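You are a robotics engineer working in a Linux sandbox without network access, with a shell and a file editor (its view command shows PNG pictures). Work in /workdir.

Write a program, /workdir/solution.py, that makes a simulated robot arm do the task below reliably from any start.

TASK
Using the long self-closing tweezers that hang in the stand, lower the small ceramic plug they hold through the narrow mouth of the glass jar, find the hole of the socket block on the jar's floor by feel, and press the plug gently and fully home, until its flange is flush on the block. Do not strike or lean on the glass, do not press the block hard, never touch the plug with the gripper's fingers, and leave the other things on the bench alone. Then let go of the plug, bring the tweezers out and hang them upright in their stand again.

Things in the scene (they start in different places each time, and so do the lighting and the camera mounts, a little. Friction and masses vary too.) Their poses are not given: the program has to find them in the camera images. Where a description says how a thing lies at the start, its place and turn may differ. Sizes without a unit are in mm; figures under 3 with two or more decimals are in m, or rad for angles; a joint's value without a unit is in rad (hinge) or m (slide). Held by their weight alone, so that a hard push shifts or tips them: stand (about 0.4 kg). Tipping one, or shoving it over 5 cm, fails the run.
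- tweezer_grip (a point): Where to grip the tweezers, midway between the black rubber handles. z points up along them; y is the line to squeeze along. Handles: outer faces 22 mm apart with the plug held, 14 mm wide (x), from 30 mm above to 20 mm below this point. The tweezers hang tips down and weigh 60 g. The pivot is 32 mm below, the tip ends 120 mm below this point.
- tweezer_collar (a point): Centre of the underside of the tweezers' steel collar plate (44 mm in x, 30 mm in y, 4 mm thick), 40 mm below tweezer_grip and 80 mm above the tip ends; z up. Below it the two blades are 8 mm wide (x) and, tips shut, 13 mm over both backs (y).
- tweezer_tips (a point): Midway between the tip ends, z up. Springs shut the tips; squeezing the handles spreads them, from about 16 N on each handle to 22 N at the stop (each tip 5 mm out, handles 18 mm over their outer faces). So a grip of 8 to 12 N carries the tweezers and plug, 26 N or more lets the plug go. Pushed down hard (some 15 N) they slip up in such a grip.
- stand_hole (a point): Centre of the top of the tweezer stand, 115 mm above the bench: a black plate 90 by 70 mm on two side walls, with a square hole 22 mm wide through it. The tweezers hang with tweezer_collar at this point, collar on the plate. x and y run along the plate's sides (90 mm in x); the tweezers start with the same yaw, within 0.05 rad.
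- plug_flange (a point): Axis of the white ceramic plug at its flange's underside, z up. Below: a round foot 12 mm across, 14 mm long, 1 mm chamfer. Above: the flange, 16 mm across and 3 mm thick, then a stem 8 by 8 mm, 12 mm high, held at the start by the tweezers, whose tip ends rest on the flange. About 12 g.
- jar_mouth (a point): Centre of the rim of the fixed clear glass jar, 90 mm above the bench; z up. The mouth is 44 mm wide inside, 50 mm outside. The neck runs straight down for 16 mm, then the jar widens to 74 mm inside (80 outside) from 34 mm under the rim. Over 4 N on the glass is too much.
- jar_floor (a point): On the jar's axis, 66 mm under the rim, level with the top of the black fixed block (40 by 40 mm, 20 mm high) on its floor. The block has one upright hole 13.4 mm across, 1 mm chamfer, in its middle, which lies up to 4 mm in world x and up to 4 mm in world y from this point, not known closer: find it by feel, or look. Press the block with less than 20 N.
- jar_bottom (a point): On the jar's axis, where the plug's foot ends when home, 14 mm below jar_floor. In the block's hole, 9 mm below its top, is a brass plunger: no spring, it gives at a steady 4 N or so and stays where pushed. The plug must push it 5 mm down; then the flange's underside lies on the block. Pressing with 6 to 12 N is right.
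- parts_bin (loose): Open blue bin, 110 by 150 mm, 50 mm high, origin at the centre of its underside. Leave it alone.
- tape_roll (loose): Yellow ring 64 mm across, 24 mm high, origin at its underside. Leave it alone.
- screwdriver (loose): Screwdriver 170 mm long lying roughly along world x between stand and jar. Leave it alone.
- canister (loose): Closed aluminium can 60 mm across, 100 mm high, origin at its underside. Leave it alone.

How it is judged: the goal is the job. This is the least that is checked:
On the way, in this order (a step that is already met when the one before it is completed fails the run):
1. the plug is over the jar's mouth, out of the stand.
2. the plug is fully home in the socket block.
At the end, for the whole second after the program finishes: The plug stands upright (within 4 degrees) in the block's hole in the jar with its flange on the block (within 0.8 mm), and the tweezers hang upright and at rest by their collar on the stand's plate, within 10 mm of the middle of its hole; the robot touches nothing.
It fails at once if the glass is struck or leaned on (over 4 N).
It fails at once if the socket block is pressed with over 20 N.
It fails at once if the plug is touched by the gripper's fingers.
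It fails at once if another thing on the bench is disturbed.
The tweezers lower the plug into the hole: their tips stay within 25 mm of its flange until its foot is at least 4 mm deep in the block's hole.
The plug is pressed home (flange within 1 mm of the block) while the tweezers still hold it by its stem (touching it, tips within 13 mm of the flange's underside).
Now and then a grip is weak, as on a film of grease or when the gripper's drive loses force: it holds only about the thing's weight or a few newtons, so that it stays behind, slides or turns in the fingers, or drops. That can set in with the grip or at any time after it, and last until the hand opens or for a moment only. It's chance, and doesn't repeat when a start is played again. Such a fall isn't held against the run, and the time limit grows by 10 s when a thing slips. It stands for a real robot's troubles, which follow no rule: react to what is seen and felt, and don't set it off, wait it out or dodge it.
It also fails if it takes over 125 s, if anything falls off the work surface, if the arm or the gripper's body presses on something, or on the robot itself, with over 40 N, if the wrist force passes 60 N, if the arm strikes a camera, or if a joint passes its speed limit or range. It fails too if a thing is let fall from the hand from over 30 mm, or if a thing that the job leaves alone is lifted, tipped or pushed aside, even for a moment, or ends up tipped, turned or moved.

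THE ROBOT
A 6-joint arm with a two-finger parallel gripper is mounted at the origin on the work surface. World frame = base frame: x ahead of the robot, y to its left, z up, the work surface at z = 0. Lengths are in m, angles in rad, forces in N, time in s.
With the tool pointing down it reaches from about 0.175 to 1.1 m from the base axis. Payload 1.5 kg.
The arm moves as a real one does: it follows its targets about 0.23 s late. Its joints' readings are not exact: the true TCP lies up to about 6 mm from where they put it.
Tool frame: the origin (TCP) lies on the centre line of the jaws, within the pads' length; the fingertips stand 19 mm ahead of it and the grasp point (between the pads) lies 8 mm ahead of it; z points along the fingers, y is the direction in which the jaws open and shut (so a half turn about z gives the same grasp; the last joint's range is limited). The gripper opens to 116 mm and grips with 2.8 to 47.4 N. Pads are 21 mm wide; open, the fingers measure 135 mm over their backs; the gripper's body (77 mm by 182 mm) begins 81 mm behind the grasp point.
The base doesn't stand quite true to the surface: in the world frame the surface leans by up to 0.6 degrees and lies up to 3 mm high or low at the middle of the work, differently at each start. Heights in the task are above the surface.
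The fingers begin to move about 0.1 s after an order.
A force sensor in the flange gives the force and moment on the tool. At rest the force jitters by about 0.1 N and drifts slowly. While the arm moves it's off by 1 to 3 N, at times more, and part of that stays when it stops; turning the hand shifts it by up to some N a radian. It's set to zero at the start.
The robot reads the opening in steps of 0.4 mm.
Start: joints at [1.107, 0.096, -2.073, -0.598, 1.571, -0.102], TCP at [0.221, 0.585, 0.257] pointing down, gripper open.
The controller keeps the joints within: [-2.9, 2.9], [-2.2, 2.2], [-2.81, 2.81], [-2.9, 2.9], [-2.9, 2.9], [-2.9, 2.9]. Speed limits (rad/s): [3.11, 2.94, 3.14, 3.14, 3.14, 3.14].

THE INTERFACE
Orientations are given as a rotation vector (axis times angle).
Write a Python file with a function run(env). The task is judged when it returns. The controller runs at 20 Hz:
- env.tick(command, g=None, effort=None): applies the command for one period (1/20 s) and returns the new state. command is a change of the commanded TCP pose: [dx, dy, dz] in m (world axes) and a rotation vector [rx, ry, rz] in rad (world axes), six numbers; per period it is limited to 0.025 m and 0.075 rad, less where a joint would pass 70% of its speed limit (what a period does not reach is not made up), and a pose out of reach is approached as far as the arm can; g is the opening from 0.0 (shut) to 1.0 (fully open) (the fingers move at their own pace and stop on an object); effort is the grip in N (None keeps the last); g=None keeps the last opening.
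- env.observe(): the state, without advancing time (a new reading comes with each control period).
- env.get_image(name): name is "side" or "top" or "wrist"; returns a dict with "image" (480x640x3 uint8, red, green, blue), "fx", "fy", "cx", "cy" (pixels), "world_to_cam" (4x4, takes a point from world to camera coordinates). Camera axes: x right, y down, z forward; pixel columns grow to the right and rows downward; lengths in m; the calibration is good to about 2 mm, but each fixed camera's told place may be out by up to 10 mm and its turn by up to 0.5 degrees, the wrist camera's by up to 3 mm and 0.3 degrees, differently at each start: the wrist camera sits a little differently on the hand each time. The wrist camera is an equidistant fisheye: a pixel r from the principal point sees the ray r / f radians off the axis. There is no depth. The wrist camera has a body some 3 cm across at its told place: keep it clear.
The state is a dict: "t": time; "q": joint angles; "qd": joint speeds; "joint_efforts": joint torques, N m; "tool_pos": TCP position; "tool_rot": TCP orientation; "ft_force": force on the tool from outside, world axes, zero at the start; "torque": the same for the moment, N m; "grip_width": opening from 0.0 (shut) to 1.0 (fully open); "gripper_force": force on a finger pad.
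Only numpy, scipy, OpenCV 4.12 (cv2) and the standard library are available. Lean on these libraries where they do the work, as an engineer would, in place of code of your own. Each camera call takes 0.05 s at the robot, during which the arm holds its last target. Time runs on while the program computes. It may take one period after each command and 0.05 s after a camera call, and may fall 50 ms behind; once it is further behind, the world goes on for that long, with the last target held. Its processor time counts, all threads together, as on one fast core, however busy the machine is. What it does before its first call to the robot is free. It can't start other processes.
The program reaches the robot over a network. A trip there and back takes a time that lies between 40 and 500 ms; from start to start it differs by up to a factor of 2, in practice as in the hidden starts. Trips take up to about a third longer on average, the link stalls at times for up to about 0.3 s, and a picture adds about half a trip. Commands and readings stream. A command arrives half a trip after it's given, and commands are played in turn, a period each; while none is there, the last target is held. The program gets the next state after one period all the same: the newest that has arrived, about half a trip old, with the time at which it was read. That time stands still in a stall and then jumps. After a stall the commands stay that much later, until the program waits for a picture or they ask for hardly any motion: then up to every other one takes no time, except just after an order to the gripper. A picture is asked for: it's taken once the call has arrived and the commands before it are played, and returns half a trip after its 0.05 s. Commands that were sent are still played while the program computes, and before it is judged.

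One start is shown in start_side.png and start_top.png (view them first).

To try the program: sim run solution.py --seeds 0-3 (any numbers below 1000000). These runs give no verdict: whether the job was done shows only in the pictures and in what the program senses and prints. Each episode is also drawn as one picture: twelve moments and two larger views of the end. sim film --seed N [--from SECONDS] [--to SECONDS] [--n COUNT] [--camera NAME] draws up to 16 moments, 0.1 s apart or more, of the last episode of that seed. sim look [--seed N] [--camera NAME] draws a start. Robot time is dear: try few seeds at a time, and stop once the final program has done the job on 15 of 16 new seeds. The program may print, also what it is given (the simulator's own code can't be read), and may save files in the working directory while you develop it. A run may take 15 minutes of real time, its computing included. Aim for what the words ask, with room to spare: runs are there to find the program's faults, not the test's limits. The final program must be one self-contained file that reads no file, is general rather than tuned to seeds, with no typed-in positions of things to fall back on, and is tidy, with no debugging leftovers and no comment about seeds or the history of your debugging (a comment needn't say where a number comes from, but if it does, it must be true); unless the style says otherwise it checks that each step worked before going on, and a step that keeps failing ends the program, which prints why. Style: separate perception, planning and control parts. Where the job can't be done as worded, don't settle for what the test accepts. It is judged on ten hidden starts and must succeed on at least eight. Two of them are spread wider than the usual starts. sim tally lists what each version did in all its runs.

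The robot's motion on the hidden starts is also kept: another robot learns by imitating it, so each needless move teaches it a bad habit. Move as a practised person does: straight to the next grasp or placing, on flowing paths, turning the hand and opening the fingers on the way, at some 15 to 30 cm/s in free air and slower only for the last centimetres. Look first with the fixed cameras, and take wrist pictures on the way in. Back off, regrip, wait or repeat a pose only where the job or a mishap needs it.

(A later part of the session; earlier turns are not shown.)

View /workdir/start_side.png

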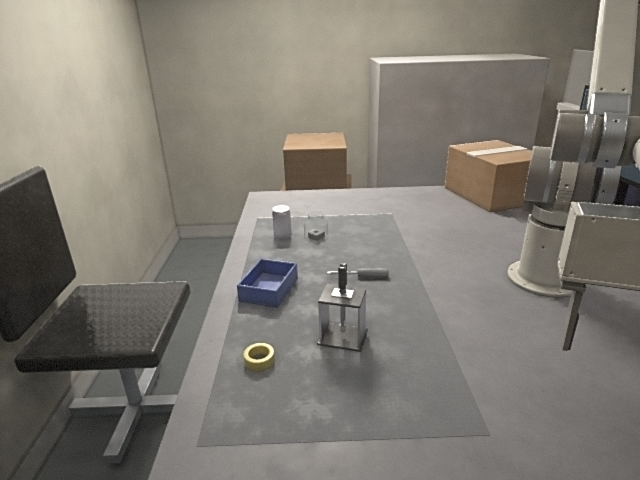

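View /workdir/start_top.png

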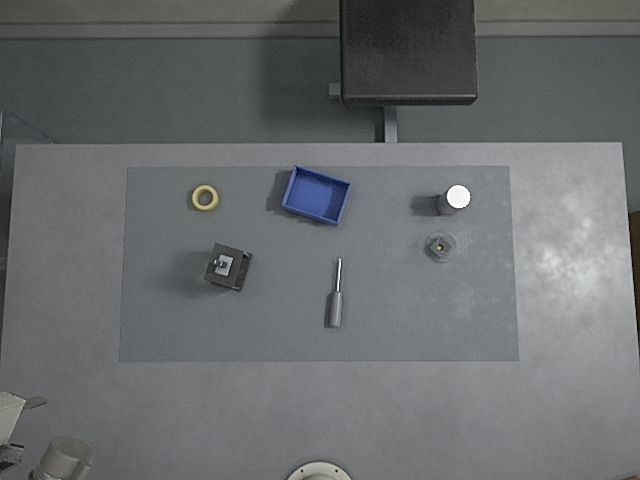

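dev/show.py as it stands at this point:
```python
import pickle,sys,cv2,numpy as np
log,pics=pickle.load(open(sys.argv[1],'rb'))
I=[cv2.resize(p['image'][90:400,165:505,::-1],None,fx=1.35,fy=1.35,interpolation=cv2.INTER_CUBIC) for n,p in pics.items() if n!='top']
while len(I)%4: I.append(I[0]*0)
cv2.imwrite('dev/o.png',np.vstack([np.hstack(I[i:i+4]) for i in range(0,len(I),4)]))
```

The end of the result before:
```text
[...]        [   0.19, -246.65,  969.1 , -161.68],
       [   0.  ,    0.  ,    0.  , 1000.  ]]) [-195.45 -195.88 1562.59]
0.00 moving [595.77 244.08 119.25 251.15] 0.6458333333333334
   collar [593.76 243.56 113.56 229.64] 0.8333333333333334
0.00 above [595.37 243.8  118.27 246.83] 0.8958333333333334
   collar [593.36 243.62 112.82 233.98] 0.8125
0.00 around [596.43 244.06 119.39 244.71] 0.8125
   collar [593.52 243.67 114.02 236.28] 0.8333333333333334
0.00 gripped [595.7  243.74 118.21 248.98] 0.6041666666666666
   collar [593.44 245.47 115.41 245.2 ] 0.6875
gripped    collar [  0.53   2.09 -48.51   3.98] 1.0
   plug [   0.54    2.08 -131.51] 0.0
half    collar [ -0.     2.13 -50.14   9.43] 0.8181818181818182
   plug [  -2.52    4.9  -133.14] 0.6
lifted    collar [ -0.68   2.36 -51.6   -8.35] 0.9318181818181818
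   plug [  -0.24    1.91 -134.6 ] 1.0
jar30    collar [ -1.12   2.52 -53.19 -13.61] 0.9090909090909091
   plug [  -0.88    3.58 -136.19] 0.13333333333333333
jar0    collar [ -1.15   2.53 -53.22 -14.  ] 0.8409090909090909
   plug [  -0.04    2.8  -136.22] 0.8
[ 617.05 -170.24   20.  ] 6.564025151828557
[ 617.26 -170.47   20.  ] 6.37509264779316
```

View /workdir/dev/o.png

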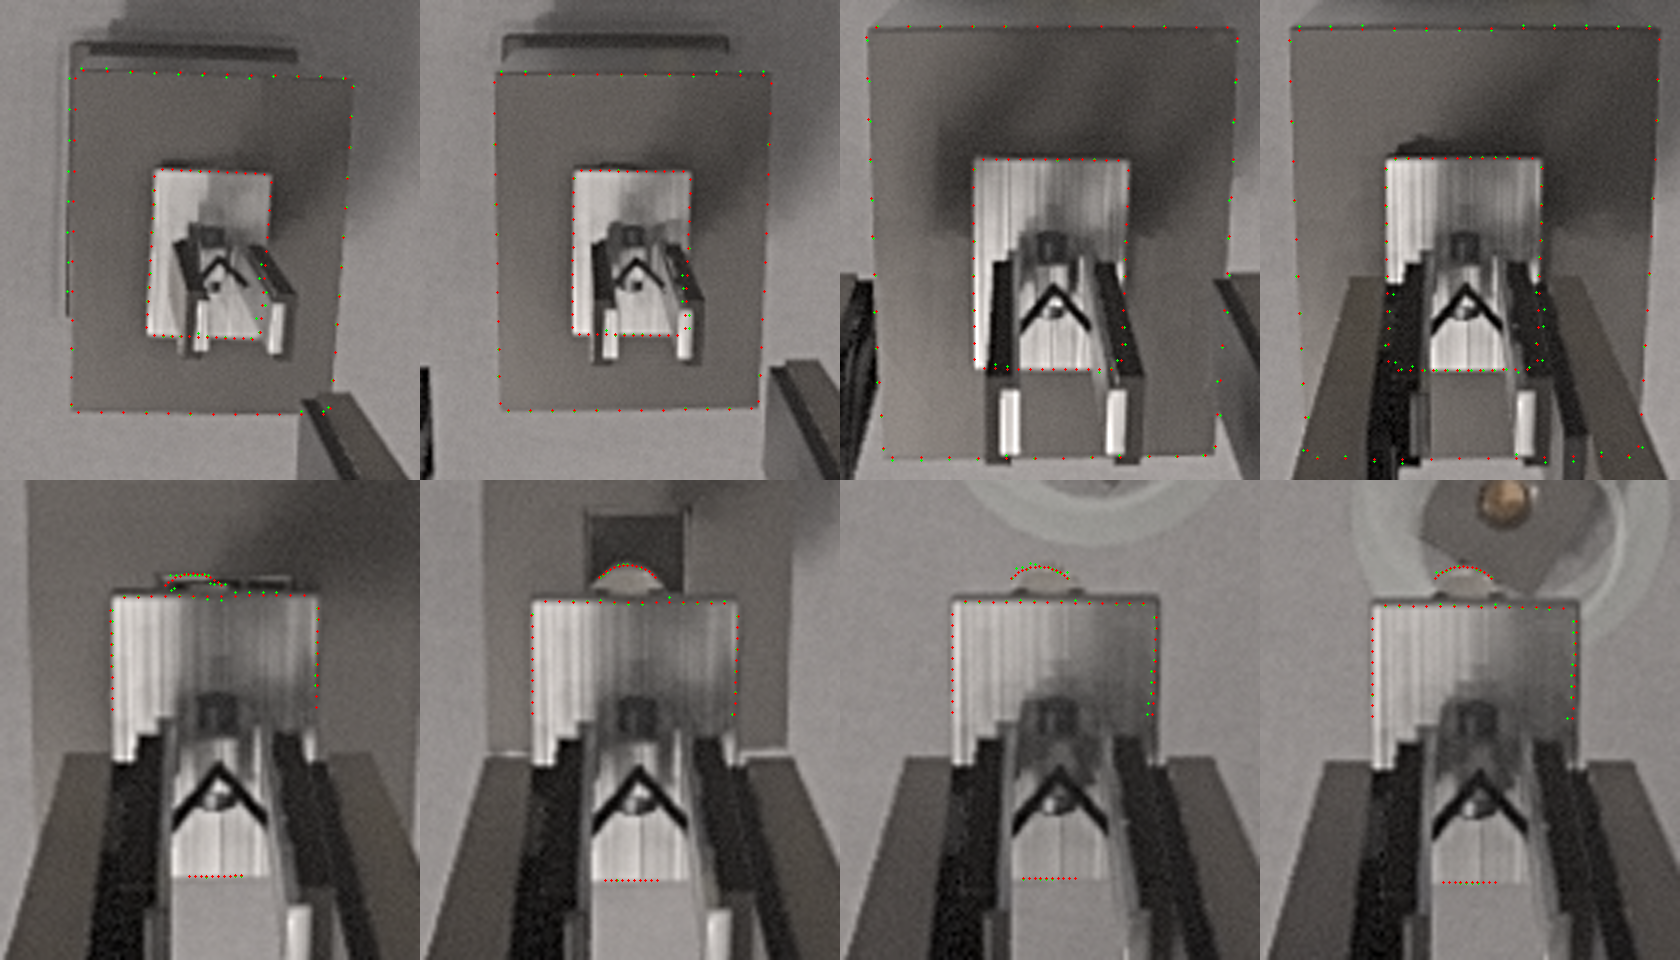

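```bash
cd /workdir; cat > solution.py <<'E'
"""Seat a ceramic plug in the socket at the bottom of a glass jar, using self-closing tweezers."""
import itertools
from dataclasses import dataclass

import cv2
import numpy as np
from scipy.ndimage import map_coordinates
from scipy.optimize import least_squares
from scipy.spatial.transform import Rotation

MM = 1e-3
DT = 0.05
UP = np.array([0.0, 0.0, 1.0])

# Sizes from the task description.
STAND_TOP = 115 * MM
RIM_TOP = 90 * MM
BLOCK_TOP = 24 * MM
GRASP_AHEAD = 8 * MM
FULL_OPENING = 116 * MM
GRIP_TO_COLLAR = 40 * MM
COLLAR_TO_TIPS = 80 * MM
COLLAR_TO_FLANGE = 83 * MM
FOOT_LENGTH = 14 * MM
PLUNGER_TRAVEL = 5 * MM


class Failure(Exception):
    """A step could not be completed."""


def turn(yaw):
    return Rotation.from_euler("z", yaw).as_matrix()


# ---------------------------------------------------------------- perception

class View:
    """A picture and the projection that goes with it."""

    def __init__(self, shot, world_to_cam=None, fisheye=False):
        self.shot = shot
        self.rgb = shot["image"]
        self.grey = cv2.GaussianBlur(self.rgb.astype(np.float32).mean(2), (0, 0), 0.7)
        self.pose = np.array(shot["world_to_cam"] if world_to_cam is None else world_to_cam)
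        self.focal = np.array([shot["fx"], shot["fy"]])
        self.centre = np.array([shot["cx"], shot["cy"]])
        self.fisheye = fisheye

    def project(self, points):
        p = points @ self.pose[:3, :3].T + self.pose[:3, 3]
        if self.fisheye:
            r = np.hypot(p[..., 0], p[..., 1]) + 1e-12
            scale = np.arctan2(r, p[..., 2]) / r
        else:
            scale = 1 / p[..., 2]
        return p[..., :2] * scale[..., None] * self.focal + self.centre

    def sample(self, pixels):
        return map_coordinates(self.grey, [pixels[..., 1], pixels[..., 0]], order=1, mode="nearest")

    def plan_view(self, image, centre, half, step, yaw=0.0):
        """Resample an image on a level grid; returns it with the grid's points."""
        u, v = np.meshgrid(*(np.arange(-int(h / step), int(h / step) + 1) * step for h in half))
        points = centre + np.dstack([u, v]) @ turn(yaw)[:, :2].T
        pixels = self.project(points).astype(np.float32)
        flat = cv2.remap(image, pixels, None, cv2.INTER_LINEAR, borderMode=cv2.BORDER_REPLICATE)
        return flat.astype(np.float32), points


class Outline:
    """Points on a model's edges. Each row: point, tangent, direction to the bright side, signed."""

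    def __init__(self, *rows):
        self.rows = np.vstack(rows)
        self.points = self.rows[:, :3]
        self.signed = self.rows[:, 9] > 0

    @staticmethod
    def line(a, b, bright, count=12, signed=True):
        """A straight edge between two points given in mm."""
        along = np.subtract(b, a) / np.linalg.norm(np.subtract(b, a))
        return np.c_[np.linspace(a, b, count) * MM, np.tile([*along, *bright, signed], (count, 1))]

    @staticmethod
    def arc(radius, z, span, count, outward=-1):
        """Part of a level circle about the origin (mm), centred on +x."""
        a = np.linspace(-span, span, count)
        radial = np.c_[np.cos(a), np.sin(a), 0 * a]
        return np.c_[(radius * radial + z * UP) * MM, np.cross(UP, radial), outward * radial, np.ones(count)]

    @classmethod
    def rectangle(cls, hx, hy, z, signed):
        return np.vstack([edge for s in (-1, 1) for edge in (
            cls.line([s * hx, 2 - hy, z], [s * hx, hy - 2, z], [-s, 0, 0], 16, signed),
            cls.line([2 - hx, s * hy, z], [hx - 2, s * hy, z], [0, -s, 0], 16, signed))])

    def in_picture(self, view, place, params):
        """Pixels of the edge points, and their normals towards the bright side."""
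        pixels, along, bright = (view.project(place(params, self.points + MM * d))
                                 for d in (0, self.rows[:, 3:6], self.rows[:, 6:9]))
        normals = (along - pixels)[:, ::-1] * [1, -1]
        normals /= np.linalg.norm(normals, axis=1, keepdims=True)
        return pixels, normals * np.sign(((bright - pixels) * normals).sum(1, keepdims=True))

    def search(self, view, place, candidates):
        """The candidate parameters that put the most contrast on the edges."""
        _, normals = self.in_picture(view, place, candidates[len(candidates) // 2])
        pixels = view.project(place(candidates[:, None], self.points))
        step = view.sample(pixels + 1.2 * normals) - view.sample(pixels - 1.2 * normals)
        return candidates[np.tanh(np.where(self.signed, step, abs(step)) / 30).sum(1).argmax()]

    def fit(self, view, place, prior, spread, start=None, reaches=(3, 2, 1.5)):
        """Fit the parameters of place(params, points); also says which points lie on an edge."""
        params = np.array(prior if start is None else start, float)
        for reach in reaches:
            pixels, normals = self.in_picture(view, place, params)
            offsets = np.arange(-reach - 0.5, reach + 0.6, 0.25)
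            profile = view.sample(pixels[:, None] + offsets[:, None] * normals[:, None])
            slope, offsets = profile[:, 4:] - profile[:, :-4], offsets[2:-2]
            slope = np.where(self.signed[:, None], slope, abs(slope))
            best, peak = slope.argmax(1), slope.max(1)
            crest = np.clip(slope - 0.6 * peak[:, None], 0, None) * (abs(offsets - offsets[best, None]) <= 1)
            found = pixels + ((crest @ offsets) / (crest.sum(1) + 1e-9))[:, None] * normals
            weight = np.clip(peak / 8, 0, 1) * (best > 0) * (best < len(offsets) - 1)

            def misfit(p):
                return ((view.project(place(p, self.points)) - found) * normals).sum(1)

            params = least_squares(lambda p: np.r_[weight * misfit(p), 0.5 * (p - prior) / spread], params,
                                   loss="soft_l1", f_scale=0.3, x_scale=spread, max_nfev=6).x
        return params, (abs(misfit(params)) < 0.7) & (weight > 0.4)


def grid(*axes):
    return np.array(list(itertools.product(*axes)))


def shifted(params, points):
    return points + params


def placed(params, points):
    """Points moved by (x, y, z, yaw)."""
    return points @ turn(params[3]).T + params[:3]


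PLATE = Outline(Outline.rectangle(45, 35, 0, signed=False))
COLLAR = Outline(Outline.rectangle(22, 15, 4, signed=True))
# The silhouette of the fully open black pads, in the tool frame.
PADS = Outline(*(edge for s in (-1, 1) for edge in (
    Outline.line([-9, s * 58, 16.1], [7.5, s * 58, 16.1], [0, 0, 1]),
    Outline.line([-10.9, s * 58, 14], [-10.9, s * 58, -23], [-1, 0, 0]),
    Outline.line([9.1, s * 58.7, 16.1], [9.1, s * 60.2, 16.1], [0, 0, 1], 4))))
# What the wrist camera sees of the held tweezers, from the collar's underside.
HELD_COLLAR = Outline(Outline.line([22, -13, 4], [22, 13, 4], [-1, 0, 0]),
                      Outline.line([20, 15, 4], [5, 15, 4], [0, -1, 0]),
                      Outline.line([20, -15, 4], [5, -15, 4], [0, 1, 0]),
                      Outline.line([-22, -4, 4], [-22, 4, 4], [1, 0, 0]))
FLANGE = Outline(Outline.arc(8, 0, 0.8, 15))
BENCH_MIDDLE, BENCH_HALF = np.array([0.56, 0.0, 0.0]), (0.33, 0.56)


def peaks(score, points, count, radius):
    """The highest separate maxima of a plan-view score, as (value, point)."""
    score = score.copy()
    for _ in range(count):
        _, value, _, (col, row) = cv2.minMaxLoc(score)
        yield value, points[row, col]
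        cv2.circle(score, (col, row), radius, 0, -1)


def match_stand(view, centre, reach, step, yaws):
    """Best (score, position, yaw) for the plate's and the collar's edges near a point."""
    light = np.log(view.grey + 10)
    border = int(50 * MM / step)
    matches = []
    for yaw in yaws:
        flat, points = view.plan_view(light, centre, (reach + 50 * MM,) * 2, step, yaw)
        dy, dx = (np.tanh(d / 0.08) for d in np.gradient(flat))
        score = 0
        for half, rectify in (((45 * MM, 35 * MM), np.abs), ((22 * MM, 15 * MM), np.positive)):
            i, j = (round(h / step) for h in half)
            ex, ey = cv2.blur(dx, (1, 2 * j - 1)), cv2.blur(dy, (2 * i - 1, 1))
            sides = np.roll(ex, i, 1), -np.roll(ex, -i, 1), np.roll(ey, j, 0), -np.roll(ey, -j, 0)
            score = score + sum(map(rectify, sides)) / 8
        _, value, _, (col, row) = cv2.minMaxLoc(score[border:-border, border:-border])
        matches.append((value, points[row + border, col + border], yaw))
    return max(matches, key=lambda m: m[0])


def spot_stand(top):
    """Rough position and yaw of the stand: a colourless patch rich in edges that matches its outline."""
    step = 2.5 * MM
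    flat, points = top.plan_view(top.rgb, BENCH_MIDDLE + STAND_TOP * UP, BENCH_HALF, step)
    light = np.log(flat + 10)
    edges = np.minimum(np.hypot(*np.gradient(light.mean(2))), 0.25)
    coloured = cv2.GaussianBlur(abs(light[..., 0] - light[..., 2]), (0, 0), 2) > 0.35
    edges[cv2.dilate(coloured.astype(np.uint8), np.ones((9, 9))) > 0] = 0
    for _, point in peaks(cv2.GaussianBlur(edges, (0, 0), 25 * MM / step), points, 4, 40):
        score, position, yaw = match_stand(top, point, 35 * MM, 1.25 * MM, np.radians(np.arange(-90, 90, 4)))
        if score > 0.5:
            return position, yaw
    raise Failure("the top camera does not show the tweezer stand")


def spot_jar(top, stand):
    """Rough position of the socket: a small dark patch with a brass dot in it."""
    step = 2 * MM
    flat, points = top.plan_view(top.rgb, BENCH_MIDDLE + BLOCK_TOP * UP, BENCH_HALF, step)
    light = np.log(flat + 10)
    grey, warmth = light.mean(2), light[..., 0] - light[..., 2]

    def blur(image, size):
        return cv2.GaussianBlur(image, (0, 0), size / step)

    def around(image, radius):
        return [np.roll(image, (round(radius * np.sin(a) / step), round(radius * np.cos(a) / step)), (0, 1))
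                for a in np.radians(np.arange(0, 360, 30))]

    dark = np.sort(around(blur(grey, 6 * MM), 40 * MM), 0)[1] - blur(grey, 9 * MM)
    brass = blur(warmth, 3 * MM) - np.max(around(blur(warmth, 5 * MM), 18 * MM), 0)
    score = np.sqrt(np.clip(dark, 0, 0.3) * np.clip(cv2.dilate(brass, np.ones((5, 5))), 0, 0.2))
    score[np.linalg.norm((points - stand)[..., :2], axis=2) < 0.1] = 0
    score[abs(blur(warmth, 20 * MM) - np.median(warmth)) > 0.15] = 0
    value, point = next(peaks(blur(score, 4 * MM), points, 1, 1))
    if value < 0.03:
        raise Failure("the top camera does not show the jar")
    return point


def measure_stand(view, guess, yaw):
    """(x, y, z, yaw) of the plate and of the collar on it, or None."""
    score, position, yaw = match_stand(view, guess, 30 * MM, 0.8 * MM, yaw + np.radians(np.arange(-6, 7, 3)))
    plate, on_plate = PLATE.fit(view, placed, np.r_[position, yaw], np.array([10 * MM] * 3 + [0.1]),
                                reaches=(4, 2, 1.5))
    start = COLLAR.search(view, shifted, plate[:3] + grid(*[np.arange(-8, 9) * MM] * 2, [0])) if False else plate[:3]
    collar, on_collar = COLLAR.fit(view, placed, plate, np.array([5 * MM, 5 * MM, 0.01 * MM, 0.1]),
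                                   reaches=(5, 3, 1.5))
    free, _ = COLLAR.fit(view, placed, collar, np.array([5 * MM, 5 * MM, 10 * MM, 0.1]))
    print("stand", round(score, 2), plate * 1000, on_plate.mean(), collar * 1000, on_collar.mean(), free[2] * 1000)
    if on_plate.mean() < 0.45 or on_collar.mean() < 0.45:
        return None
    return plate, collar


def measure_hole(view, guess):
    """Centre of the socket's hole, from the brass plunger seen in it, or None."""
    step = 0.4 * MM
    flat, points = view.plan_view(view.rgb, guess - 4.5 * MM * UP, (45 * MM, 45 * MM), step)
    warmth = cv2.GaussianBlur((flat[..., 0] - flat[..., 2]) / (flat.sum(2) + 30), (0, 0), 2)
    spot = cv2.GaussianBlur(warmth, (0, 0), 3 * MM / step) - cv2.GaussianBlur(warmth, (0, 0), 8 * MM / step)
    _, _, _, (col, row) = cv2.minMaxLoc(spot)
    distance = np.linalg.norm(points - points[row, col], axis=2)
    inside, outside = np.median(warmth[distance < 4 * MM]), np.median(warmth[abs(distance - 11 * MM) < 2 * MM])
    disc = (warmth > (inside + outside) / 2) & (distance < 10 * MM)
    radius = np.sqrt(disc.sum() / np.pi) * step
    print("hole", points[disc].mean(0) * 1000, radius * 1000, inside - outside)
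    if inside - outside < 0.03 or not 4 * MM < radius < 8 * MM:
        return None
    return points[disc].mean(0) + 4.5 * MM * UP


class WristCamera:
    """Wrist pictures, with the mount corrected by where the open pads appear."""

    FLIP = np.diag([1.0, -1.0, -1.0, 1.0])

    def __init__(self, env):
        self.env = env
        shot, state = env.get_image("wrist"), env.observe()
        tool = np.eye(4)
        tool[:3, :3], tool[:3, 3] = Rotation.from_rotvec(state["tool_rot"]).as_matrix(), state["tool_pos"]
        self.told_mount = shot["world_to_cam"] @ tool
        view = View(shot, self.told_mount, fisheye=True)
        start = PADS.search(view, shifted, grid(*[np.arange(-5, 5.1, 0.625)] * 2, [-4, -2, 0, 2, 4]) * MM)
        error, on_edge = PADS.fit(view, shifted, np.zeros(3), np.full(3, 3 * MM), start, (2, 1.5))
        print("mount", error * 1000, on_edge.mean())
        self.mount = self.told_mount.copy()
        if on_edge.mean() > 0.5:
            self.mount[:3, 3] += self.mount[:3, :3] @ error

    def look(self):
        """One picture as two views: of the world, and of the hand frame (tool frame with z up)."""
        shot = self.env.get_image("wrist")
        world_to_cam = self.mount @ np.linalg.inv(self.told_mount) @ shot["world_to_cam"]
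        return View(shot, world_to_cam, fisheye=True), View(shot, self.mount @ self.FLIP, fisheye=True)


# ------------------------------------------------------------------ planning

def rounded(points, radii):
    """A dense path along a polyline whose corners are cut by parabolas."""
    pieces = [points[:1]]
    s = np.linspace(0, 1, 20)[:, None]
    for before, corner, after, radius in zip(points, points[1:], points[2:], radii):
        entry, leave = (corner + (end - corner) * min(0.5, radius / (np.linalg.norm(end - corner) + 1e-9))
                        for end in (before, after))
        pieces.append((1 - s) ** 2 * entry + 2 * s * (1 - s) * corner + s ** 2 * leave)
    return np.vstack(pieces + [points[-1:]])


def trajectory(points, radii, speed, end_speed=0.0, accel=0.6):
    """Positions, one per period, and the share of the path done at each."""
    path = rounded(np.array(points), radii)
    along = np.r_[0, np.cumsum(np.linalg.norm(np.diff(path, axis=0), axis=1))]
    if along[-1] < 0.05 * MM:
        return path[-1:], np.ones(1)
    s, ds = np.linspace(0, along[-1], max(10, int(along[-1] / MM)), retstep=True)
    path = np.column_stack([np.interp(s, along, column) for column in path.T])
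    bend = np.linalg.norm(np.gradient(np.gradient(path, ds, axis=0), ds, axis=0), axis=1)
    limit = np.minimum(speed ** 2, accel / (bend + 1e-9))
    limit[0], limit[-1] = 0, end_speed ** 2
    v = np.sqrt((limit + 2 * accel * abs(s[:, None] - s)).min(1))
    t = np.r_[0, np.cumsum(2 * ds / (v[1:] + v[:-1]))]
    done = np.interp(np.linspace(0, t[-1], int(np.ceil(t[-1] / DT)) + 1)[1:], t, s)
    return np.column_stack([np.interp(done, s, column) for column in path.T]), done / s[-1]


# ------------------------------------------------------------------- control

class Arm:
    """Streams targets for a downward-pointing hand and keeps the latest readings."""

    def __init__(self, env):
        self.env = env
        self.state = env.observe()
        self.target = np.array(self.state["tool_pos"])
        self.attitude = Rotation.from_rotvec(self.state["tool_rot"])
        self.forces = []
        self.order = (None, None)

    @property
    def position(self):
        return np.array(self.state["tool_pos"])

    @property
    def opening(self):
        return self.state["grip_width"] * FULL_OPENING

    def force(self, count=2):
        return np.mean(self.forces[-count:], axis=0)

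    def fingers(self, opening, effort):
        """Set the order that goes to the gripper with the next targets."""
        self.order = (opening / FULL_OPENING, effort)

    def step(self, target=None, attitude=None):
        target = self.target if target is None else np.array(target)
        attitude = self.attitude if attitude is None else attitude
        command = np.r_[target - self.target, (attitude * self.attitude.inv()).as_rotvec()]
        self.state = self.env.tick(command, *self.order)
        self.target, self.attitude = target, attitude
        self.forces.append(self.state["ft_force"])

    def hold(self, seconds, until=lambda: False):
        for _ in range(round(seconds / DT)):
            self.step()
            if until():
                return True
        return False

    def move(self, points, radii=(), speed=0.28, end_speed=0.0, yaw=None):
        start, swing = self.attitude, np.zeros(3)
        if yaw is not None:
            swing = (Rotation.from_euler("xz", [np.pi, yaw]) * start.inv()).as_rotvec()
            length = np.linalg.norm(np.diff([self.target, *points], axis=0), axis=1).sum()
            speed = min(speed, max(length, 0.02) * 1.2 / (np.linalg.norm(swing) + 1e-9))
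        for target, share in zip(*trajectory([self.target, *points], radii, speed, end_speed)):
            self.step(target, Rotation.from_rotvec(share * swing) * start)


def run(env):
    np.set_printoptions(precision=2, suppress=True, linewidth=150)
    arm = Arm(env)
    top = View(env.get_image("top"))
    camera = WristCamera(env)
    stand, yaw = spot_stand(top)
    jar = spot_jar(top, stand)
    print(stand, yaw, jar)
    ahead = turn(yaw)[:, 0]
    arm.fingers(50 * MM, 10)
    arm.move([stand - 30 * MM * ahead + 112 * MM * UP], yaw=yaw)
    arm.hold(0.25)
    plate, collar = measure_stand(camera.look()[0], stand, yaw)
    jar = jar + plate[:3] - stand
    yaw = collar[3]
    grasp = collar[:3] + 48 * MM * UP
    arm.move([grasp + 45 * MM * UP, grasp], [30 * MM], speed=0.15, yaw=yaw)
    arm.hold(0.2)
    arm.fingers(0, 10)
    arm.hold(2, lambda: arm.state["gripper_force"] > 7)
    arm.move([np.r_[plate[:2], grasp[2] + 120 * MM]], speed=0.12)
    arm.hold(0.25)
    world, hand = camera.look()
    held, ok = HELD_COLLAR.fit(hand, placed, np.array([0, 0, -48 * MM, 0]), np.array([5 * MM, 5 * MM, 0.01 * MM, 0.1]))
    flange, ok2 = FLANGE.fit(hand, shifted, held[:3] - COLLAR_TO_FLANGE * UP, np.array([3 * MM, 3 * MM, 0.01 * MM]))
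    print("held", held * 1000, ok.mean(), flange * 1000, ok2.mean())
    foot = turn(yaw) @ flange - FOOT_LENGTH * UP
    arm.move([jar - foot - 35 * MM * ahead + 100 * MM * UP])
    arm.hold(0.25)
    hole = measure_hole(camera.look()[0], jar)
    entry = hole - foot
    print("entry", entry * 1000)
    arm.move([entry + 85 * MM * UP, entry + 10 * MM * UP], [15 * MM], speed=0.08, end_speed=0.005)
    for k in range(16):
        arm.step(arm.target - 0.005 * DT * UP)
    zero = arm.force(5)
    while arm.force()[2] - zero[2] < 6.5 and arm.target[2] > entry[2] - 24 * MM:
        arm.step(arm.target - 0.004 * DT * UP)
    arm.hold(1.0)
    camera.look()
    arm.fingers(0, 30)
    arm.hold(1.0)
    arm.move([arm.target + 25 * MM * UP], speed=0.05)
    arm.fingers(0, 10)
    out = arm.target + 70 * MM * UP
    arm.move([out], speed=0.1)
    arm.hold(0.25)
    camera.look()
    over = np.r_[plate[:2], grasp[2] + 100 * MM]
    arm.move([out + 25 * MM * UP, over], [20 * MM])
    arm.hold(0.25)
    camera.look()
    arm.move([over - 98 * MM * UP], speed=0.08)
    arm.hold(0.6)
    zero = arm.force(5)
    while arm.force()[2] - zero[2] < 2 and arm.target[2] > grasp[2] - 5 * MM:
        arm.step(arm.target - 0.004 * DT * UP)
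    arm.fingers(50 * MM, 10)
    arm.hold(0.5)
    arm.move([arm.target + 70 * MM * UP])
    arm.hold(0.25)
    camera.look()
E
cat > dev/wrap.py <<'E'

import pickle as _pk, builtins as _b, traceback as _tb
_run=run
class _Env:
    def __init__(s,env): s.e=env;s.log=[];s.pics={};s.cmd=np.array(env.observe()['tool_pos'])
    def observe(s): return s.e.observe()
    def tick(s,c,g=None,effort=None):
        st=s.e.tick(c,g,effort); s.cmd=s.cmd+c[:3]; s.log.append(dict(st,cmd=s.cmd,g=g,effort=effort)); return st
    def get_image(s,n):
        r=s.e.get_image(n); s.pics['top' if n=='top' and not s.pics else len(s.pics)]=dict(r,s=s.e.observe(),name=n); return r
def run(env):
    np.set_printoptions(precision=2, suppress=True, linewidth=150)
    e=_Env(env)
    try: _run(e)
    except Exception: print(_tb.format_exc())
    _pk.dump((e.log,e.pics),open('/workdir/dev/last_@S@.pkl','wb'))
E
cat > dev/go.sh <<'E'
#!/bin/bash
cd /workdir
one(){ cat solution.py dev/wrap.py $EXTRA | sed "s/@S@/$1/" > dev/w$1.py; sim run dev/w$1.py --seeds $1 > dev/out$1.txt 2>&1; rm dev/w$1.py; }
for s in "$@"; do one $s; cat dev/out$s.txt; done
E
cat > dev/pl.py <<'E'
import pickle,sys,numpy as np
np.set_printoptions(precision=2,suppress=True,linewidth=150,floatmode='fixed')
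log,pics=pickle.load(open(f'dev/last_{sys.argv[1]}.pkl','rb'));a,b,k=float(sys.argv[2]),float(sys.argv[3]),int(sys.argv[4])
for s in log[::k]:
    if a<=s['t']<=b: print('%.2f'%s['t'],s['cmd']*1000,s['tool_pos']*1000,s['ft_force'],'%.1f %.1f'%(s['grip_width']*116,s['gripper_force']),s['effort'])
E
chmod +x dev/go.sh; dev/go.sh 1; python3 dev/show.py dev/last_1.pkl; python3 dev/pl.py 1 3 60 3
```

View /workdir/dev/o.png

```text
seed 1: ran (31.54 s, 0.17 s of it while the program computed)
  peaks (forces smoothed over 0.04 s; joint_speed as a share of its limit): {'wrist_N': 12.27, 'joint_speed': 0.16}
  printed:
    mount [-0.86 -2.16 -0.64] 0.9285714285714286
    [0.59 0.25 0.12] 0.24434609527920614 [ 0.61 -0.16  0.02]
    stand 0.69 [597.01 242.07 118.35 246.4 ] 0.875 [596.09 242.24 118.35 236.15] 0.78125 113.7306484474043
    held [ -0.8   -0.49 -48.    -4.11] 0.4791666666666667 [  -1.34   -0.32 -131.  ] 1.0
    hole [ 618.8  -172.43   22.85] 6.482044814428574 0.09240768
    entry [ 620.02 -171.8   172.35]
seed 1 drawn, picture: /workdir/pics/film_15_1.png
1 run
3.08 [560.06 244.11 227.05] [496.50 302.74 232.27] [-4.83 -1.63 -0.86] 50.1 0.0 10
3.22 [560.67 243.50 227.00] [521.63 277.62 230.33] [-4.07 -0.61 -0.89] 50.1 0.0 10
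3.37 [560.67 243.50 227.00] [541.66 257.92 228.71] [-6.03 -1.27 -0.73] 50.1 0.0 10
3.92 [566.16 243.31 224.57] [560.16 244.59 227.82] [-6.02 -0.20 -0.21] 50.1 0.0 10
4.08 [582.04 242.74 217.28] [560.55 244.27 227.80] [-5.89 -0.40 -0.09] 50.1 0.0 10
4.22 [593.61 242.33 203.61] [561.54 244.08 227.49] [-5.86 -0.79 -0.42] 50.1 0.0 10
4.37 [596.09 242.24 183.05] [566.81 243.88 225.44] [-5.62 -1.02  1.13] 50.1 0.0 10
4.53 [596.09 242.24 169.04] [578.94 243.49 219.56] [-4.53 -0.26  0.47] 50.1 0.0 10
4.67 [596.09 242.24 166.35] [590.49 243.00 207.84] [-4.99 -1.75  0.08] 50.1 0.0 10
4.83 [596.09 242.24 166.35] [596.56 243.08 190.09] [-5.54 -0.67  0.30] 50.1 0.0 10
4.97 [596.09 242.24 166.35] [599.40 243.68 178.95] [-5.58 -1.64  0.20] 50.1 0.0 10
5.10 [596.09 242.24 166.35] [597.68 243.14 171.20] [-5.49 -0.23 -0.25] 50.1 0.0 10
5.27 [596.09 242.24 166.35] [596.89 242.92 168.80] [-5.55 -0.25  0.17] 45.6 0.0 10
5.42 [596.09 242.24 166.35] [596.77 242.87 168.28] [-5.41 -0.65  0.21] 27.1 0.0 10
5.57 [596.11 242.24 169.13] [596.81 242.89 168.07] [-6.25 -0.84  3.29] 21.9 10.0 10
5.72 [596.22 242.22 183.15] [596.88 242.91 168.05] [-7.11 -1.12  5.05] 21.9 10.0 10
5.88 [596.35 242.19 200.43] [596.90 242.92 168.05] [-7.37 -1.38  5.89] 21.9 10.0 10
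6.01 [596.48 242.17 217.71] [596.62 242.83 168.13] [-5.02 -0.50  0.65] 21.9 10.0 10
6.18 [596.62 242.14 234.99] [591.74 241.39 176.30] [-5.38 -0.58 -1.56] 21.9 10.0 10
6.32 [596.75 242.12 252.27] [593.86 241.99 194.27] [-6.18 -0.33 -1.53] 21.9 10.0 10
6.47 [596.88 242.09 269.55] [596.60 242.21 214.69] [-5.45 -0.89 -1.43] 21.9 10.0 10
6.62 [596.99 242.07 283.56] [596.89 242.25 232.04] [-5.82 -0.30 -1.48] 21.9 10.0 10
6.78 [597.01 242.07 286.35] [597.28 242.38 250.01] [-6.35 -0.23 -1.21] 21.9 10.0 10
6.90 [597.01 242.07 286.35] [597.08 242.31 260.93] [-5.57 -0.88 -1.63] 21.9 10.0 10
7.48 [596.92 239.17 286.25] [597.00 242.29 286.12] [-5.84 -0.73 -0.76] 21.9 10.0 10
7.64 [596.47 224.02 285.74] [597.16 242.32 286.68] [-5.76 -0.92 -0.78] 21.9 10.0 10
7.78 [595.63 195.86 284.80] [597.19 242.33 286.97] [-5.45 -0.78 -0.66] 21.9 10.0 10
7.95 [594.45 156.32 283.48] [598.59 238.85 289.13] [-4.97 -0.27 -0.48] 21.9 10.0 10
8.10 [593.22 115.14 282.10] [599.65 225.91 290.74] [-6.16  0.23  0.10] 21.9 10.0 10
8.22 [591.98  73.95 280.73] [596.72 204.46 287.06] [-6.03  0.47 -1.10] 21.9 10.0 10
8.40 [590.75  32.77 279.35] [594.94 163.61 284.72] [-4.71 -0.61 -0.03] 21.9 10.0 10
8.54 [589.52  -8.42 277.97] [594.10 127.24 283.82] [-5.91  0.37 -1.63] 21.9 10.0 10
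8.64 [588.29 -49.60 276.59] [593.29 100.46 282.92] [-6.27 -0.42 -0.83] 21.9 10.0 10
8.85 [587.06 -90.79 275.22] [591.47  43.70 280.99] [-5.25 -1.52 -0.51] 21.9 10.0 10
8.99 [ 585.88 -130.33  273.89] [590.20   4.93 279.66] [-5.78 -1.20 -1.06] 21.9 10.0 10
9.13 [ 585.04 -158.49  272.95] [588.87 -33.87 279.03] [-5.96 -0.24 -0.11] 21.9 10.0 10
9.26 [ 584.59 -173.64  272.45] [586.61 -67.83 279.13] [-5.10 -0.08 -0.01] 21.9 10.0 10
9.43 [ 584.50 -176.53  272.35] [ 581.50 -112.91  273.99] [-5.88 -0.45 -0.32] 21.9 10.0 10
9.56 [ 584.50 -176.53  272.35] [ 580.51 -139.93  273.01] [-5.15 -0.28 -0.29] 21.9 10.0 10
10.18 [ 587.11 -176.19  271.25] [ 584.58 -175.19  273.06] [-5.38 -0.47 -0.39] 21.9 10.0 10
10.35 [ 597.40 -174.82  266.90] [ 584.68 -175.69  273.12] [-5.63 -0.86 -0.61] 21.9 10.0 10
10.49 [ 608.04 -173.40  262.33] [ 584.86 -175.94  273.08] [-5.54 -0.56 -0.64] 21.9 10.0 10
10.64 [ 616.72 -172.24  254.83] [ 587.88 -177.21  271.86] [-5.99 -1.00 -0.85] 21.9 10.0 10
10.78 [ 619.98 -171.81  243.78] [ 595.35 -178.03  268.44] [-5.67  0.31 -0.87] 21.9 10.0 10
10.94 [ 620.02 -171.80  232.11] [ 606.32 -175.23  263.28] [-5.56 -0.00  0.27] 21.9 10.0 10
11.09 [ 620.02 -171.80  220.44] [ 615.02 -172.86  256.13] [-6.24 -1.35 -0.18] 21.9 10.0 10
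11.22 [ 620.02 -171.80  208.77] [ 619.26 -172.03  247.68] [-5.89 -0.44 -0.74] 21.9 10.0 10
11.37 [ 620.02 -171.80  197.10] [ 623.37 -172.89  240.62] [-4.82 -0.49  0.47] 21.9 10.0 10
11.53 [ 620.02 -171.80  185.69] [ 622.15 -172.27  226.02] [-5.71 -1.72 -0.61] 21.9 10.0 10
11.69 [ 620.02 -171.80  182.10] [ 620.70 -171.66  211.83] [-6.17 -0.78 -1.31] 21.9 10.0 10
11.84 [ 620.02 -171.80  181.35] [ 620.57 -171.56  199.97] [-5.78 -1.35  0.42] 21.9 10.0 10
11.97 [ 620.02 -171.80  180.60] [ 620.23 -171.43  190.14] [-5.38 -1.93 -0.41] 21.9 10.0 10
12.11 [ 620.02 -171.80  179.85] [ 619.95 -171.32  184.62] [-5.57 -0.79 -1.23] 21.9 10.0 10
12.27 [ 620.02 -171.80  179.10] [ 620.38 -171.48  183.17] [-5.62 -0.54 -0.71] 21.9 10.0 10
12.44 [ 620.02 -171.80  178.35] [ 620.41 -171.49  182.06] [-5.61 -1.02 -0.09] 21.9 10.0 10
12.57 [ 620.02 -171.80  177.75] [ 620.32 -171.46  181.13] [-5.64 -0.53  0.03] 21.9 10.0 10
12.74 [ 620.02 -171.80  177.15] [ 620.24 -171.43  180.12] [-5.97 -0.83  0.06] 21.9 10.0 10
12.89 [ 620.02 -171.80  176.55] [ 620.24 -171.43  179.48] [-5.50 -0.70 -0.51] 21.9 10.0 10
13.03 [ 620.02 -171.80  175.95] [ 620.23 -171.43  178.87] [-5.61 -0.78 -0.18] 21.9 10.0 10
13.20 [ 620.02 -171.80  175.35] [ 620.23 -171.42  178.18] [-5.85 -0.98 -0.22] 21.9 10.0 10
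13.35 [ 620.02 -171.80  174.75] [ 620.22 -171.43  177.57] [-5.33 -0.64 -0.33] 21.9 10.0 10
13.45 [ 620.02 -171.80  174.15] [ 620.23 -171.42  177.17] [-5.53 -1.02 -0.24] 21.9 10.0 10
13.63 [ 620.02 -171.80  173.55] [ 620.22 -171.42  176.44] [-5.57 -0.94 -0.62] 21.9 10.0 10
13.77 [ 620.02 -171.80  172.95] [ 620.22 -171.42  175.90] [-5.29 -0.54 -0.72] 21.9 10.0 10
13.93 [ 620.02 -171.80  172.35] [ 620.21 -171.42  175.21] [-5.67 -0.42 -0.79] 21.9 10.0 10
14.09 [ 620.02 -171.80  171.75] [ 620.23 -171.42  174.61] [-5.67 -0.55 -0.41] 21.9 10.0 10
14.21 [ 620.02 -171.80  171.15] [ 620.22 -171.43  174.13] [-5.51 -0.58 -0.37] 21.9 10.0 10
14.40 [ 620.02 -171.80  170.55] [ 620.23 -171.43  173.38] [-5.82 -0.62 -0.47] 21.9 10.0 10
14.54 [ 620.02 -171.80  169.95] [ 620.22 -171.43  172.79] [-5.72 -0.44 -0.58] 21.9 10.0 10
14.64 [ 620.02 -171.80  169.35] [ 620.23 -171.42  172.40] [-5.72 -0.39 -0.43] 21.9 10.0 10
14.85 [ 620.02 -171.80  168.75] [ 620.22 -171.42  171.57] [-5.71 -0.49 -0.30] 21.9 10.0 10
14.99 [ 620.02 -171.80  168.15] [ 620.22 -171.42  171.00] [-5.66 -0.58 -0.42] 21.9 10.0 10
15.12 [ 620.02 -171.80  167.55] [ 620.22 -171.43  170.49] [-5.97 -0.94 -0.48] 21.9 10.0 10
15.28 [ 620.02 -171.80  166.95] [ 620.23 -171.42  169.84] [-5.79 -0.79 -0.90] 21.9 10.0 10
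15.44 [ 620.02 -171.80  166.35] [ 620.22 -171.42  169.18] [-5.40 -0.94 -0.27] 21.9 10.0 10
15.53 [ 620.02 -171.80  165.75] [ 620.22 -171.43  168.83] [-5.63 -0.78 -0.75] 21.9 10.0 10
15.71 [ 620.02 -171.80  165.15] [ 620.23 -171.41  168.13] [-6.02 -0.81 -0.85] 21.9 10.0 10
15.89 [ 620.02 -171.80  164.55] [ 620.24 -171.42  167.42] [-6.03 -0.74 -1.00] 21.9 10.0 10
15.99 [ 620.02 -171.80  163.95] [ 620.22 -171.42  167.00] [-5.93 -0.99 -0.69] 21.9 10.0 10
16.20 [ 620.02 -171.80  163.35] [ 620.22 -171.42  166.17] [-6.23 -0.86 -0.52] 21.9 10.0 10
16.35 [ 620.02 -171.80  162.75] [ 620.22 -171.42  165.57] [-5.90 -0.97 -0.55] 21.9 10.0 10
16.48 [ 620.02 -171.80  162.15] [ 620.30 -171.45  165.12] [-5.99 -1.10  0.83] 21.9 10.0 10
16.63 [ 620.02 -171.80  161.55] [ 620.67 -171.58  165.05] [-6.33 -0.28  3.42] 21.9 10.0 10
16.79 [ 620.02 -171.80  160.95] [ 620.74 -171.61  164.49] [-6.53 -0.36  3.56] 21.9 10.0 10
16.94 [ 620.02 -171.80  160.35] [ 620.78 -171.63  163.80] [-6.28 -0.37  3.99] 21.9 10.0 10
17.07 [ 620.02 -171.80  159.75] [ 620.35 -171.48  162.85] [-6.13 -0.76  3.32] 21.9 10.0 10
17.25 [ 620.02 -171.80  159.15] [ 620.33 -171.44  162.06] [-5.77 -0.54  3.39] 21.9 10.0 10
17.38 [ 620.02 -171.80  158.55] [ 620.31 -171.46  161.52] [-5.66 -0.56  3.02] 21.9 10.0 10
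17.52 [ 620.02 -171.80  157.95] [ 620.27 -171.45  160.95] [-5.36 -0.84  3.33] 21.9 10.0 10
17.68 [ 620.02 -171.80  157.35] [ 620.25 -171.44  160.26] [-5.90 -0.70  3.28] 21.9 10.0 10
17.84 [ 620.02 -171.80  156.75] [ 620.55 -171.33  159.94] [-6.04 -0.27  6.06] 21.9 10.0 10
17.99 [ 620.02 -171.80  156.55] [ 620.95 -171.17  159.81] [-6.79 -0.67  8.16] 21.9 10.0 10
18.14 [ 620.02 -171.80  156.55] [ 621.32 -171.26  159.69] [-6.52 -0.79  9.35] 21.9 10.0 10
18.28 [ 620.02 -171.80  156.55] [ 621.67 -171.35  159.57] [-6.56 -0.55 11.71] 21.9 10.0 10
18.43 [ 620.02 -171.80  156.55] [ 621.89 -171.38  159.47] [-6.79 -0.45 12.06] 21.9 10.0 10
18.59 [ 620.02 -171.80  156.55] [ 621.93 -171.39  159.44] [-6.71 -0.23 12.17] 21.9 10.0 10
18.74 [ 620.02 -171.80  156.55] [ 621.96 -171.37  159.45] [-6.68 -0.22 12.35] 21.9 10.0 10
18.88 [ 620.02 -171.80  156.55] [ 621.95 -171.37  159.44] [-6.60 -0.38 12.29] 21.9 10.0 10
19.48 [ 620.02 -171.80  156.55] [ 621.95 -171.36  159.44] [-6.52 -0.21 12.27] 21.9 10.0 30
19.62 [ 620.02 -171.80  156.55] [ 621.85 -171.36  159.30] [-5.77 -0.11  3.50] 17.3 30.2 30
19.78 [ 620.02 -171.80  156.55] [ 620.31 -170.73  156.90] [-5.51 -1.27  3.78] 17.3 30.1 30
19.93 [ 620.02 -171.80  156.55] [ 620.30 -170.75  156.88] [-5.46 -1.04  3.35] 17.3 30.1 30
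20.09 [ 620.02 -171.80  156.55] [ 620.30 -170.76  156.89] [-5.31 -1.01  3.56] 17.3 30.1 30
20.20 [ 620.02 -171.80  156.55] [ 620.30 -170.74  156.89] [-5.49 -0.99  3.85] 17.3 30.1 30
20.38 [ 620.02 -171.80  157.43] [ 620.19 -170.71  156.82] [-5.36 -1.36  5.75] 17.3 30.1 30
20.52 [ 620.02 -171.80  164.18] [ 620.19 -170.70  156.82] [-5.19 -1.10  5.64] 17.3 30.1 30
20.69 [ 620.02 -171.80  171.48] [ 620.18 -170.72  156.81] [-5.30 -1.29  5.56] 17.3 30.1 30
20.84 [ 620.02 -171.80  178.78] [ 619.85 -170.59  156.64] [-4.80 -1.60 12.70] 17.3 30.3 30
20.99 [ 620.02 -171.80  182.39] [ 617.49 -169.72  157.10] [-4.23 -1.76 -0.44] 17.3 30.0 10
21.13 [ 620.02 -171.80  192.47] [ 615.41 -168.89  161.63] [-5.83 -0.76 -1.54] 17.3 29.9 10
21.27 [ 620.02 -171.80  206.92] [ 617.04 -169.50  171.64] [-5.42 -0.31 -1.26] 22.6 10.0 10
21.43 [ 620.02 -171.80  221.36] [ 619.57 -170.48  180.52] [-5.39 -0.89 -0.55] 22.6 10.0 10
21.58 [ 620.02 -171.80  235.81] [ 619.49 -170.44  188.85] [-5.86 -1.07 -1.19] 22.6 10.0 10
21.73 [ 620.02 -171.80  248.75] [ 620.14 -170.69  201.69] [-5.39 -1.76  0.64] 22.6 10.0 10
21.89 [ 620.02 -171.80  251.55] [ 620.59 -170.87  218.03] [-6.59 -1.72 -0.58] 22.6 10.0 10
22.03 [ 620.02 -171.80  251.55] [ 620.53 -170.84  231.39] [-5.55 -0.51 -1.30] 22.6 10.0 10
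22.62 [ 620.02 -171.80  254.44] [ 620.09 -171.03  251.53] [-5.97 -0.77 -0.50] 22.6 10.0 10
22.77 [ 620.00 -171.38  267.37] [ 620.10 -171.51  251.98] [-5.20 -0.55 -0.58] 22.6 10.0 10
22.88 [ 619.50 -162.36  275.08] [ 620.12 -171.55  252.19] [-5.41 -0.41 -0.61] 22.6 10.0 10
23.07 [ 618.22 -139.40  275.75] [ 619.67 -171.36  256.21] [-5.72 -0.04 -1.25] 22.6 10.0 10
23.22 [ 616.22 -103.50  274.86] [ 619.97 -171.48  266.23] [-4.28 -1.23 -0.67] 22.6 10.0 10
23.38 [613.94 -62.42 273.85] [ 619.88 -164.82  275.31] [-6.25 -1.93 -0.46] 22.6 10.0 10
23.52 [611.66 -21.34 272.84] [ 622.42 -143.44  281.26] [-5.00 -1.68 -0.85] 22.6 10.0 10
23.65 [609.37  19.73 271.83] [ 619.63 -115.51  278.70] [-7.40 -1.12 -0.63] 22.6 10.0 10
23.78 [607.09  60.81 270.82] [616.92 -81.27 276.85] [-5.17 -1.96  0.07] 22.6 10.0 10
23.96 [604.80 101.89 269.80] [613.82 -34.10 275.50] [-5.06 -0.05 -0.62] 22.6 10.0 10
24.12 [602.52 142.97 268.79] [610.57  11.45 273.86] [-5.90 -1.55 -0.35] 22.6 10.0 10
24.27 [600.25 183.85 267.78] [608.36  50.14 273.46] [-3.97 -1.46  0.26] 22.6 10.0 10
24.41 [598.45 216.19 266.99] [604.43  88.80 273.45] [-5.17 -0.75 -0.78] 22.6 10.0 10
24.55 [597.37 235.59 266.51] [599.09 127.13 269.71] [-5.54 -1.29 -1.48] 22.6 10.0 10
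24.73 [597.01 242.07 266.35] [596.51 173.58 268.63] [-4.31  0.03 -0.83] 22.6 10.0 10
24.88 [597.01 242.07 266.35] [594.48 206.63 267.91] [-5.89 -0.46 -0.36] 22.6 10.0 10
25.46 [597.01 242.07 265.50] [597.06 241.44 267.05] [-5.66 -1.02 -0.67] 22.6 10.0 10
25.61 [597.01 242.07 256.16] [597.18 241.93 267.12] [-5.50 -0.76 -0.53] 22.6 10.0 10
25.75 [597.01 242.07 244.52] [597.23 242.20 267.12] [-5.37 -0.77 -0.73] 22.6 10.0 10
25.91 [597.01 242.07 232.87] [598.39 242.75 266.31] [-5.64 -0.56 -0.67] 22.6 10.0 10
26.03 [597.01 242.07 221.23] [601.02 243.57 263.12] [-5.29 -1.18  0.30] 22.6 10.0 10
26.19 [597.01 242.07 209.58] [599.59 243.16 249.91] [-5.47 -0.85 -0.57] 22.6 10.0 10
26.35 [597.01 242.07 197.94] [597.49 242.54 236.76] [-5.46 -1.30 -0.90] 22.6 10.0 10
26.50 [597.01 242.07 186.29] [597.78 242.63 227.58] [-5.37 -0.58 -1.26] 22.6 10.0 10
26.65 [597.01 242.07 174.65] [597.49 242.56 216.11] [-5.71 -1.05  0.27] 22.6 10.0 10
26.80 [597.01 242.07 168.35] [597.31 242.49 204.29] [-6.18 -1.26  0.05] 22.6 10.0 10
26.95 [597.01 242.07 168.35] [597.32 242.48 192.69] [-5.81 -0.09  0.20] 22.6 10.0 10
27.09 [597.01 242.07 168.35] [597.26 242.46 181.77] [-5.84 -0.52 -0.44] 22.6 10.0 10
27.27 [597.01 242.07 168.35] [596.92 242.36 172.53] [-5.73 -0.70 -0.61] 22.6 10.0 10
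27.41 [597.01 242.07 168.35] [597.17 242.46 170.24] [-5.71 -0.42 -0.44] 22.6 10.0 10
27.55 [597.01 242.07 167.75] [597.39 242.51 169.86] [-5.65 -0.85 -0.45] 22.6 10.0 10
27.71 [597.01 242.07 167.15] [597.35 242.50 169.58] [-5.55 -0.73 -0.33] 22.6 10.0 10
27.86 [597.01 242.07 166.55] [597.29 242.48 169.27] [-5.58 -0.64 -0.27] 22.6 10.0 10
27.99 [597.01 242.07 165.95] [597.26 242.47 168.79] [-5.48 -0.44 -0.35] 22.6 10.0 10
28.17 [597.01 242.07 165.35] [597.28 242.49 168.13] [-5.70 -0.69  0.87] 22.6 10.0 10
28.31 [597.01 242.07 164.95] [597.62 242.58 168.00] [-6.08 -1.01  2.72] 22.6 10.0 10
28.44 [597.01 242.07 164.95] [597.91 242.66 167.87] [-6.49 -1.70  5.44] 22.6 10.0 10
28.61 [597.01 242.07 164.95] [598.30 242.77 167.77] [-7.13 -1.98  8.15] 22.6 9.9 10
28.77 [597.01 242.07 164.95] [597.55 242.50 166.21] [-5.14 -0.67  0.77] 32.8 0.0 10
28.88 [597.01 242.07 171.39] [597.10 242.38 165.40] [-5.61 -0.65  0.04] 46.0 0.0 10
29.06 [597.01 242.07 190.67] [597.11 242.37 165.41] [-5.57 -0.57 -0.09] 49.8 0.0 10
29.22 [597.01 242.07 217.09] [597.09 242.37 165.40] [-5.47 -0.58  0.12] 50.1 0.0 10
29.31 [597.01 242.07 232.08] [596.62 242.22 165.15] [-5.88 -0.96 -0.01] 50.1 0.0 10
29.48 [597.01 242.07 234.95] [592.58 241.04 173.28] [-6.22 -0.48 -1.24] 50.1 0.0 10
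29.64 [597.01 242.07 234.95] [595.22 241.82 201.47] [-4.62 -0.67 -0.32] 50.1 0.0 10
```

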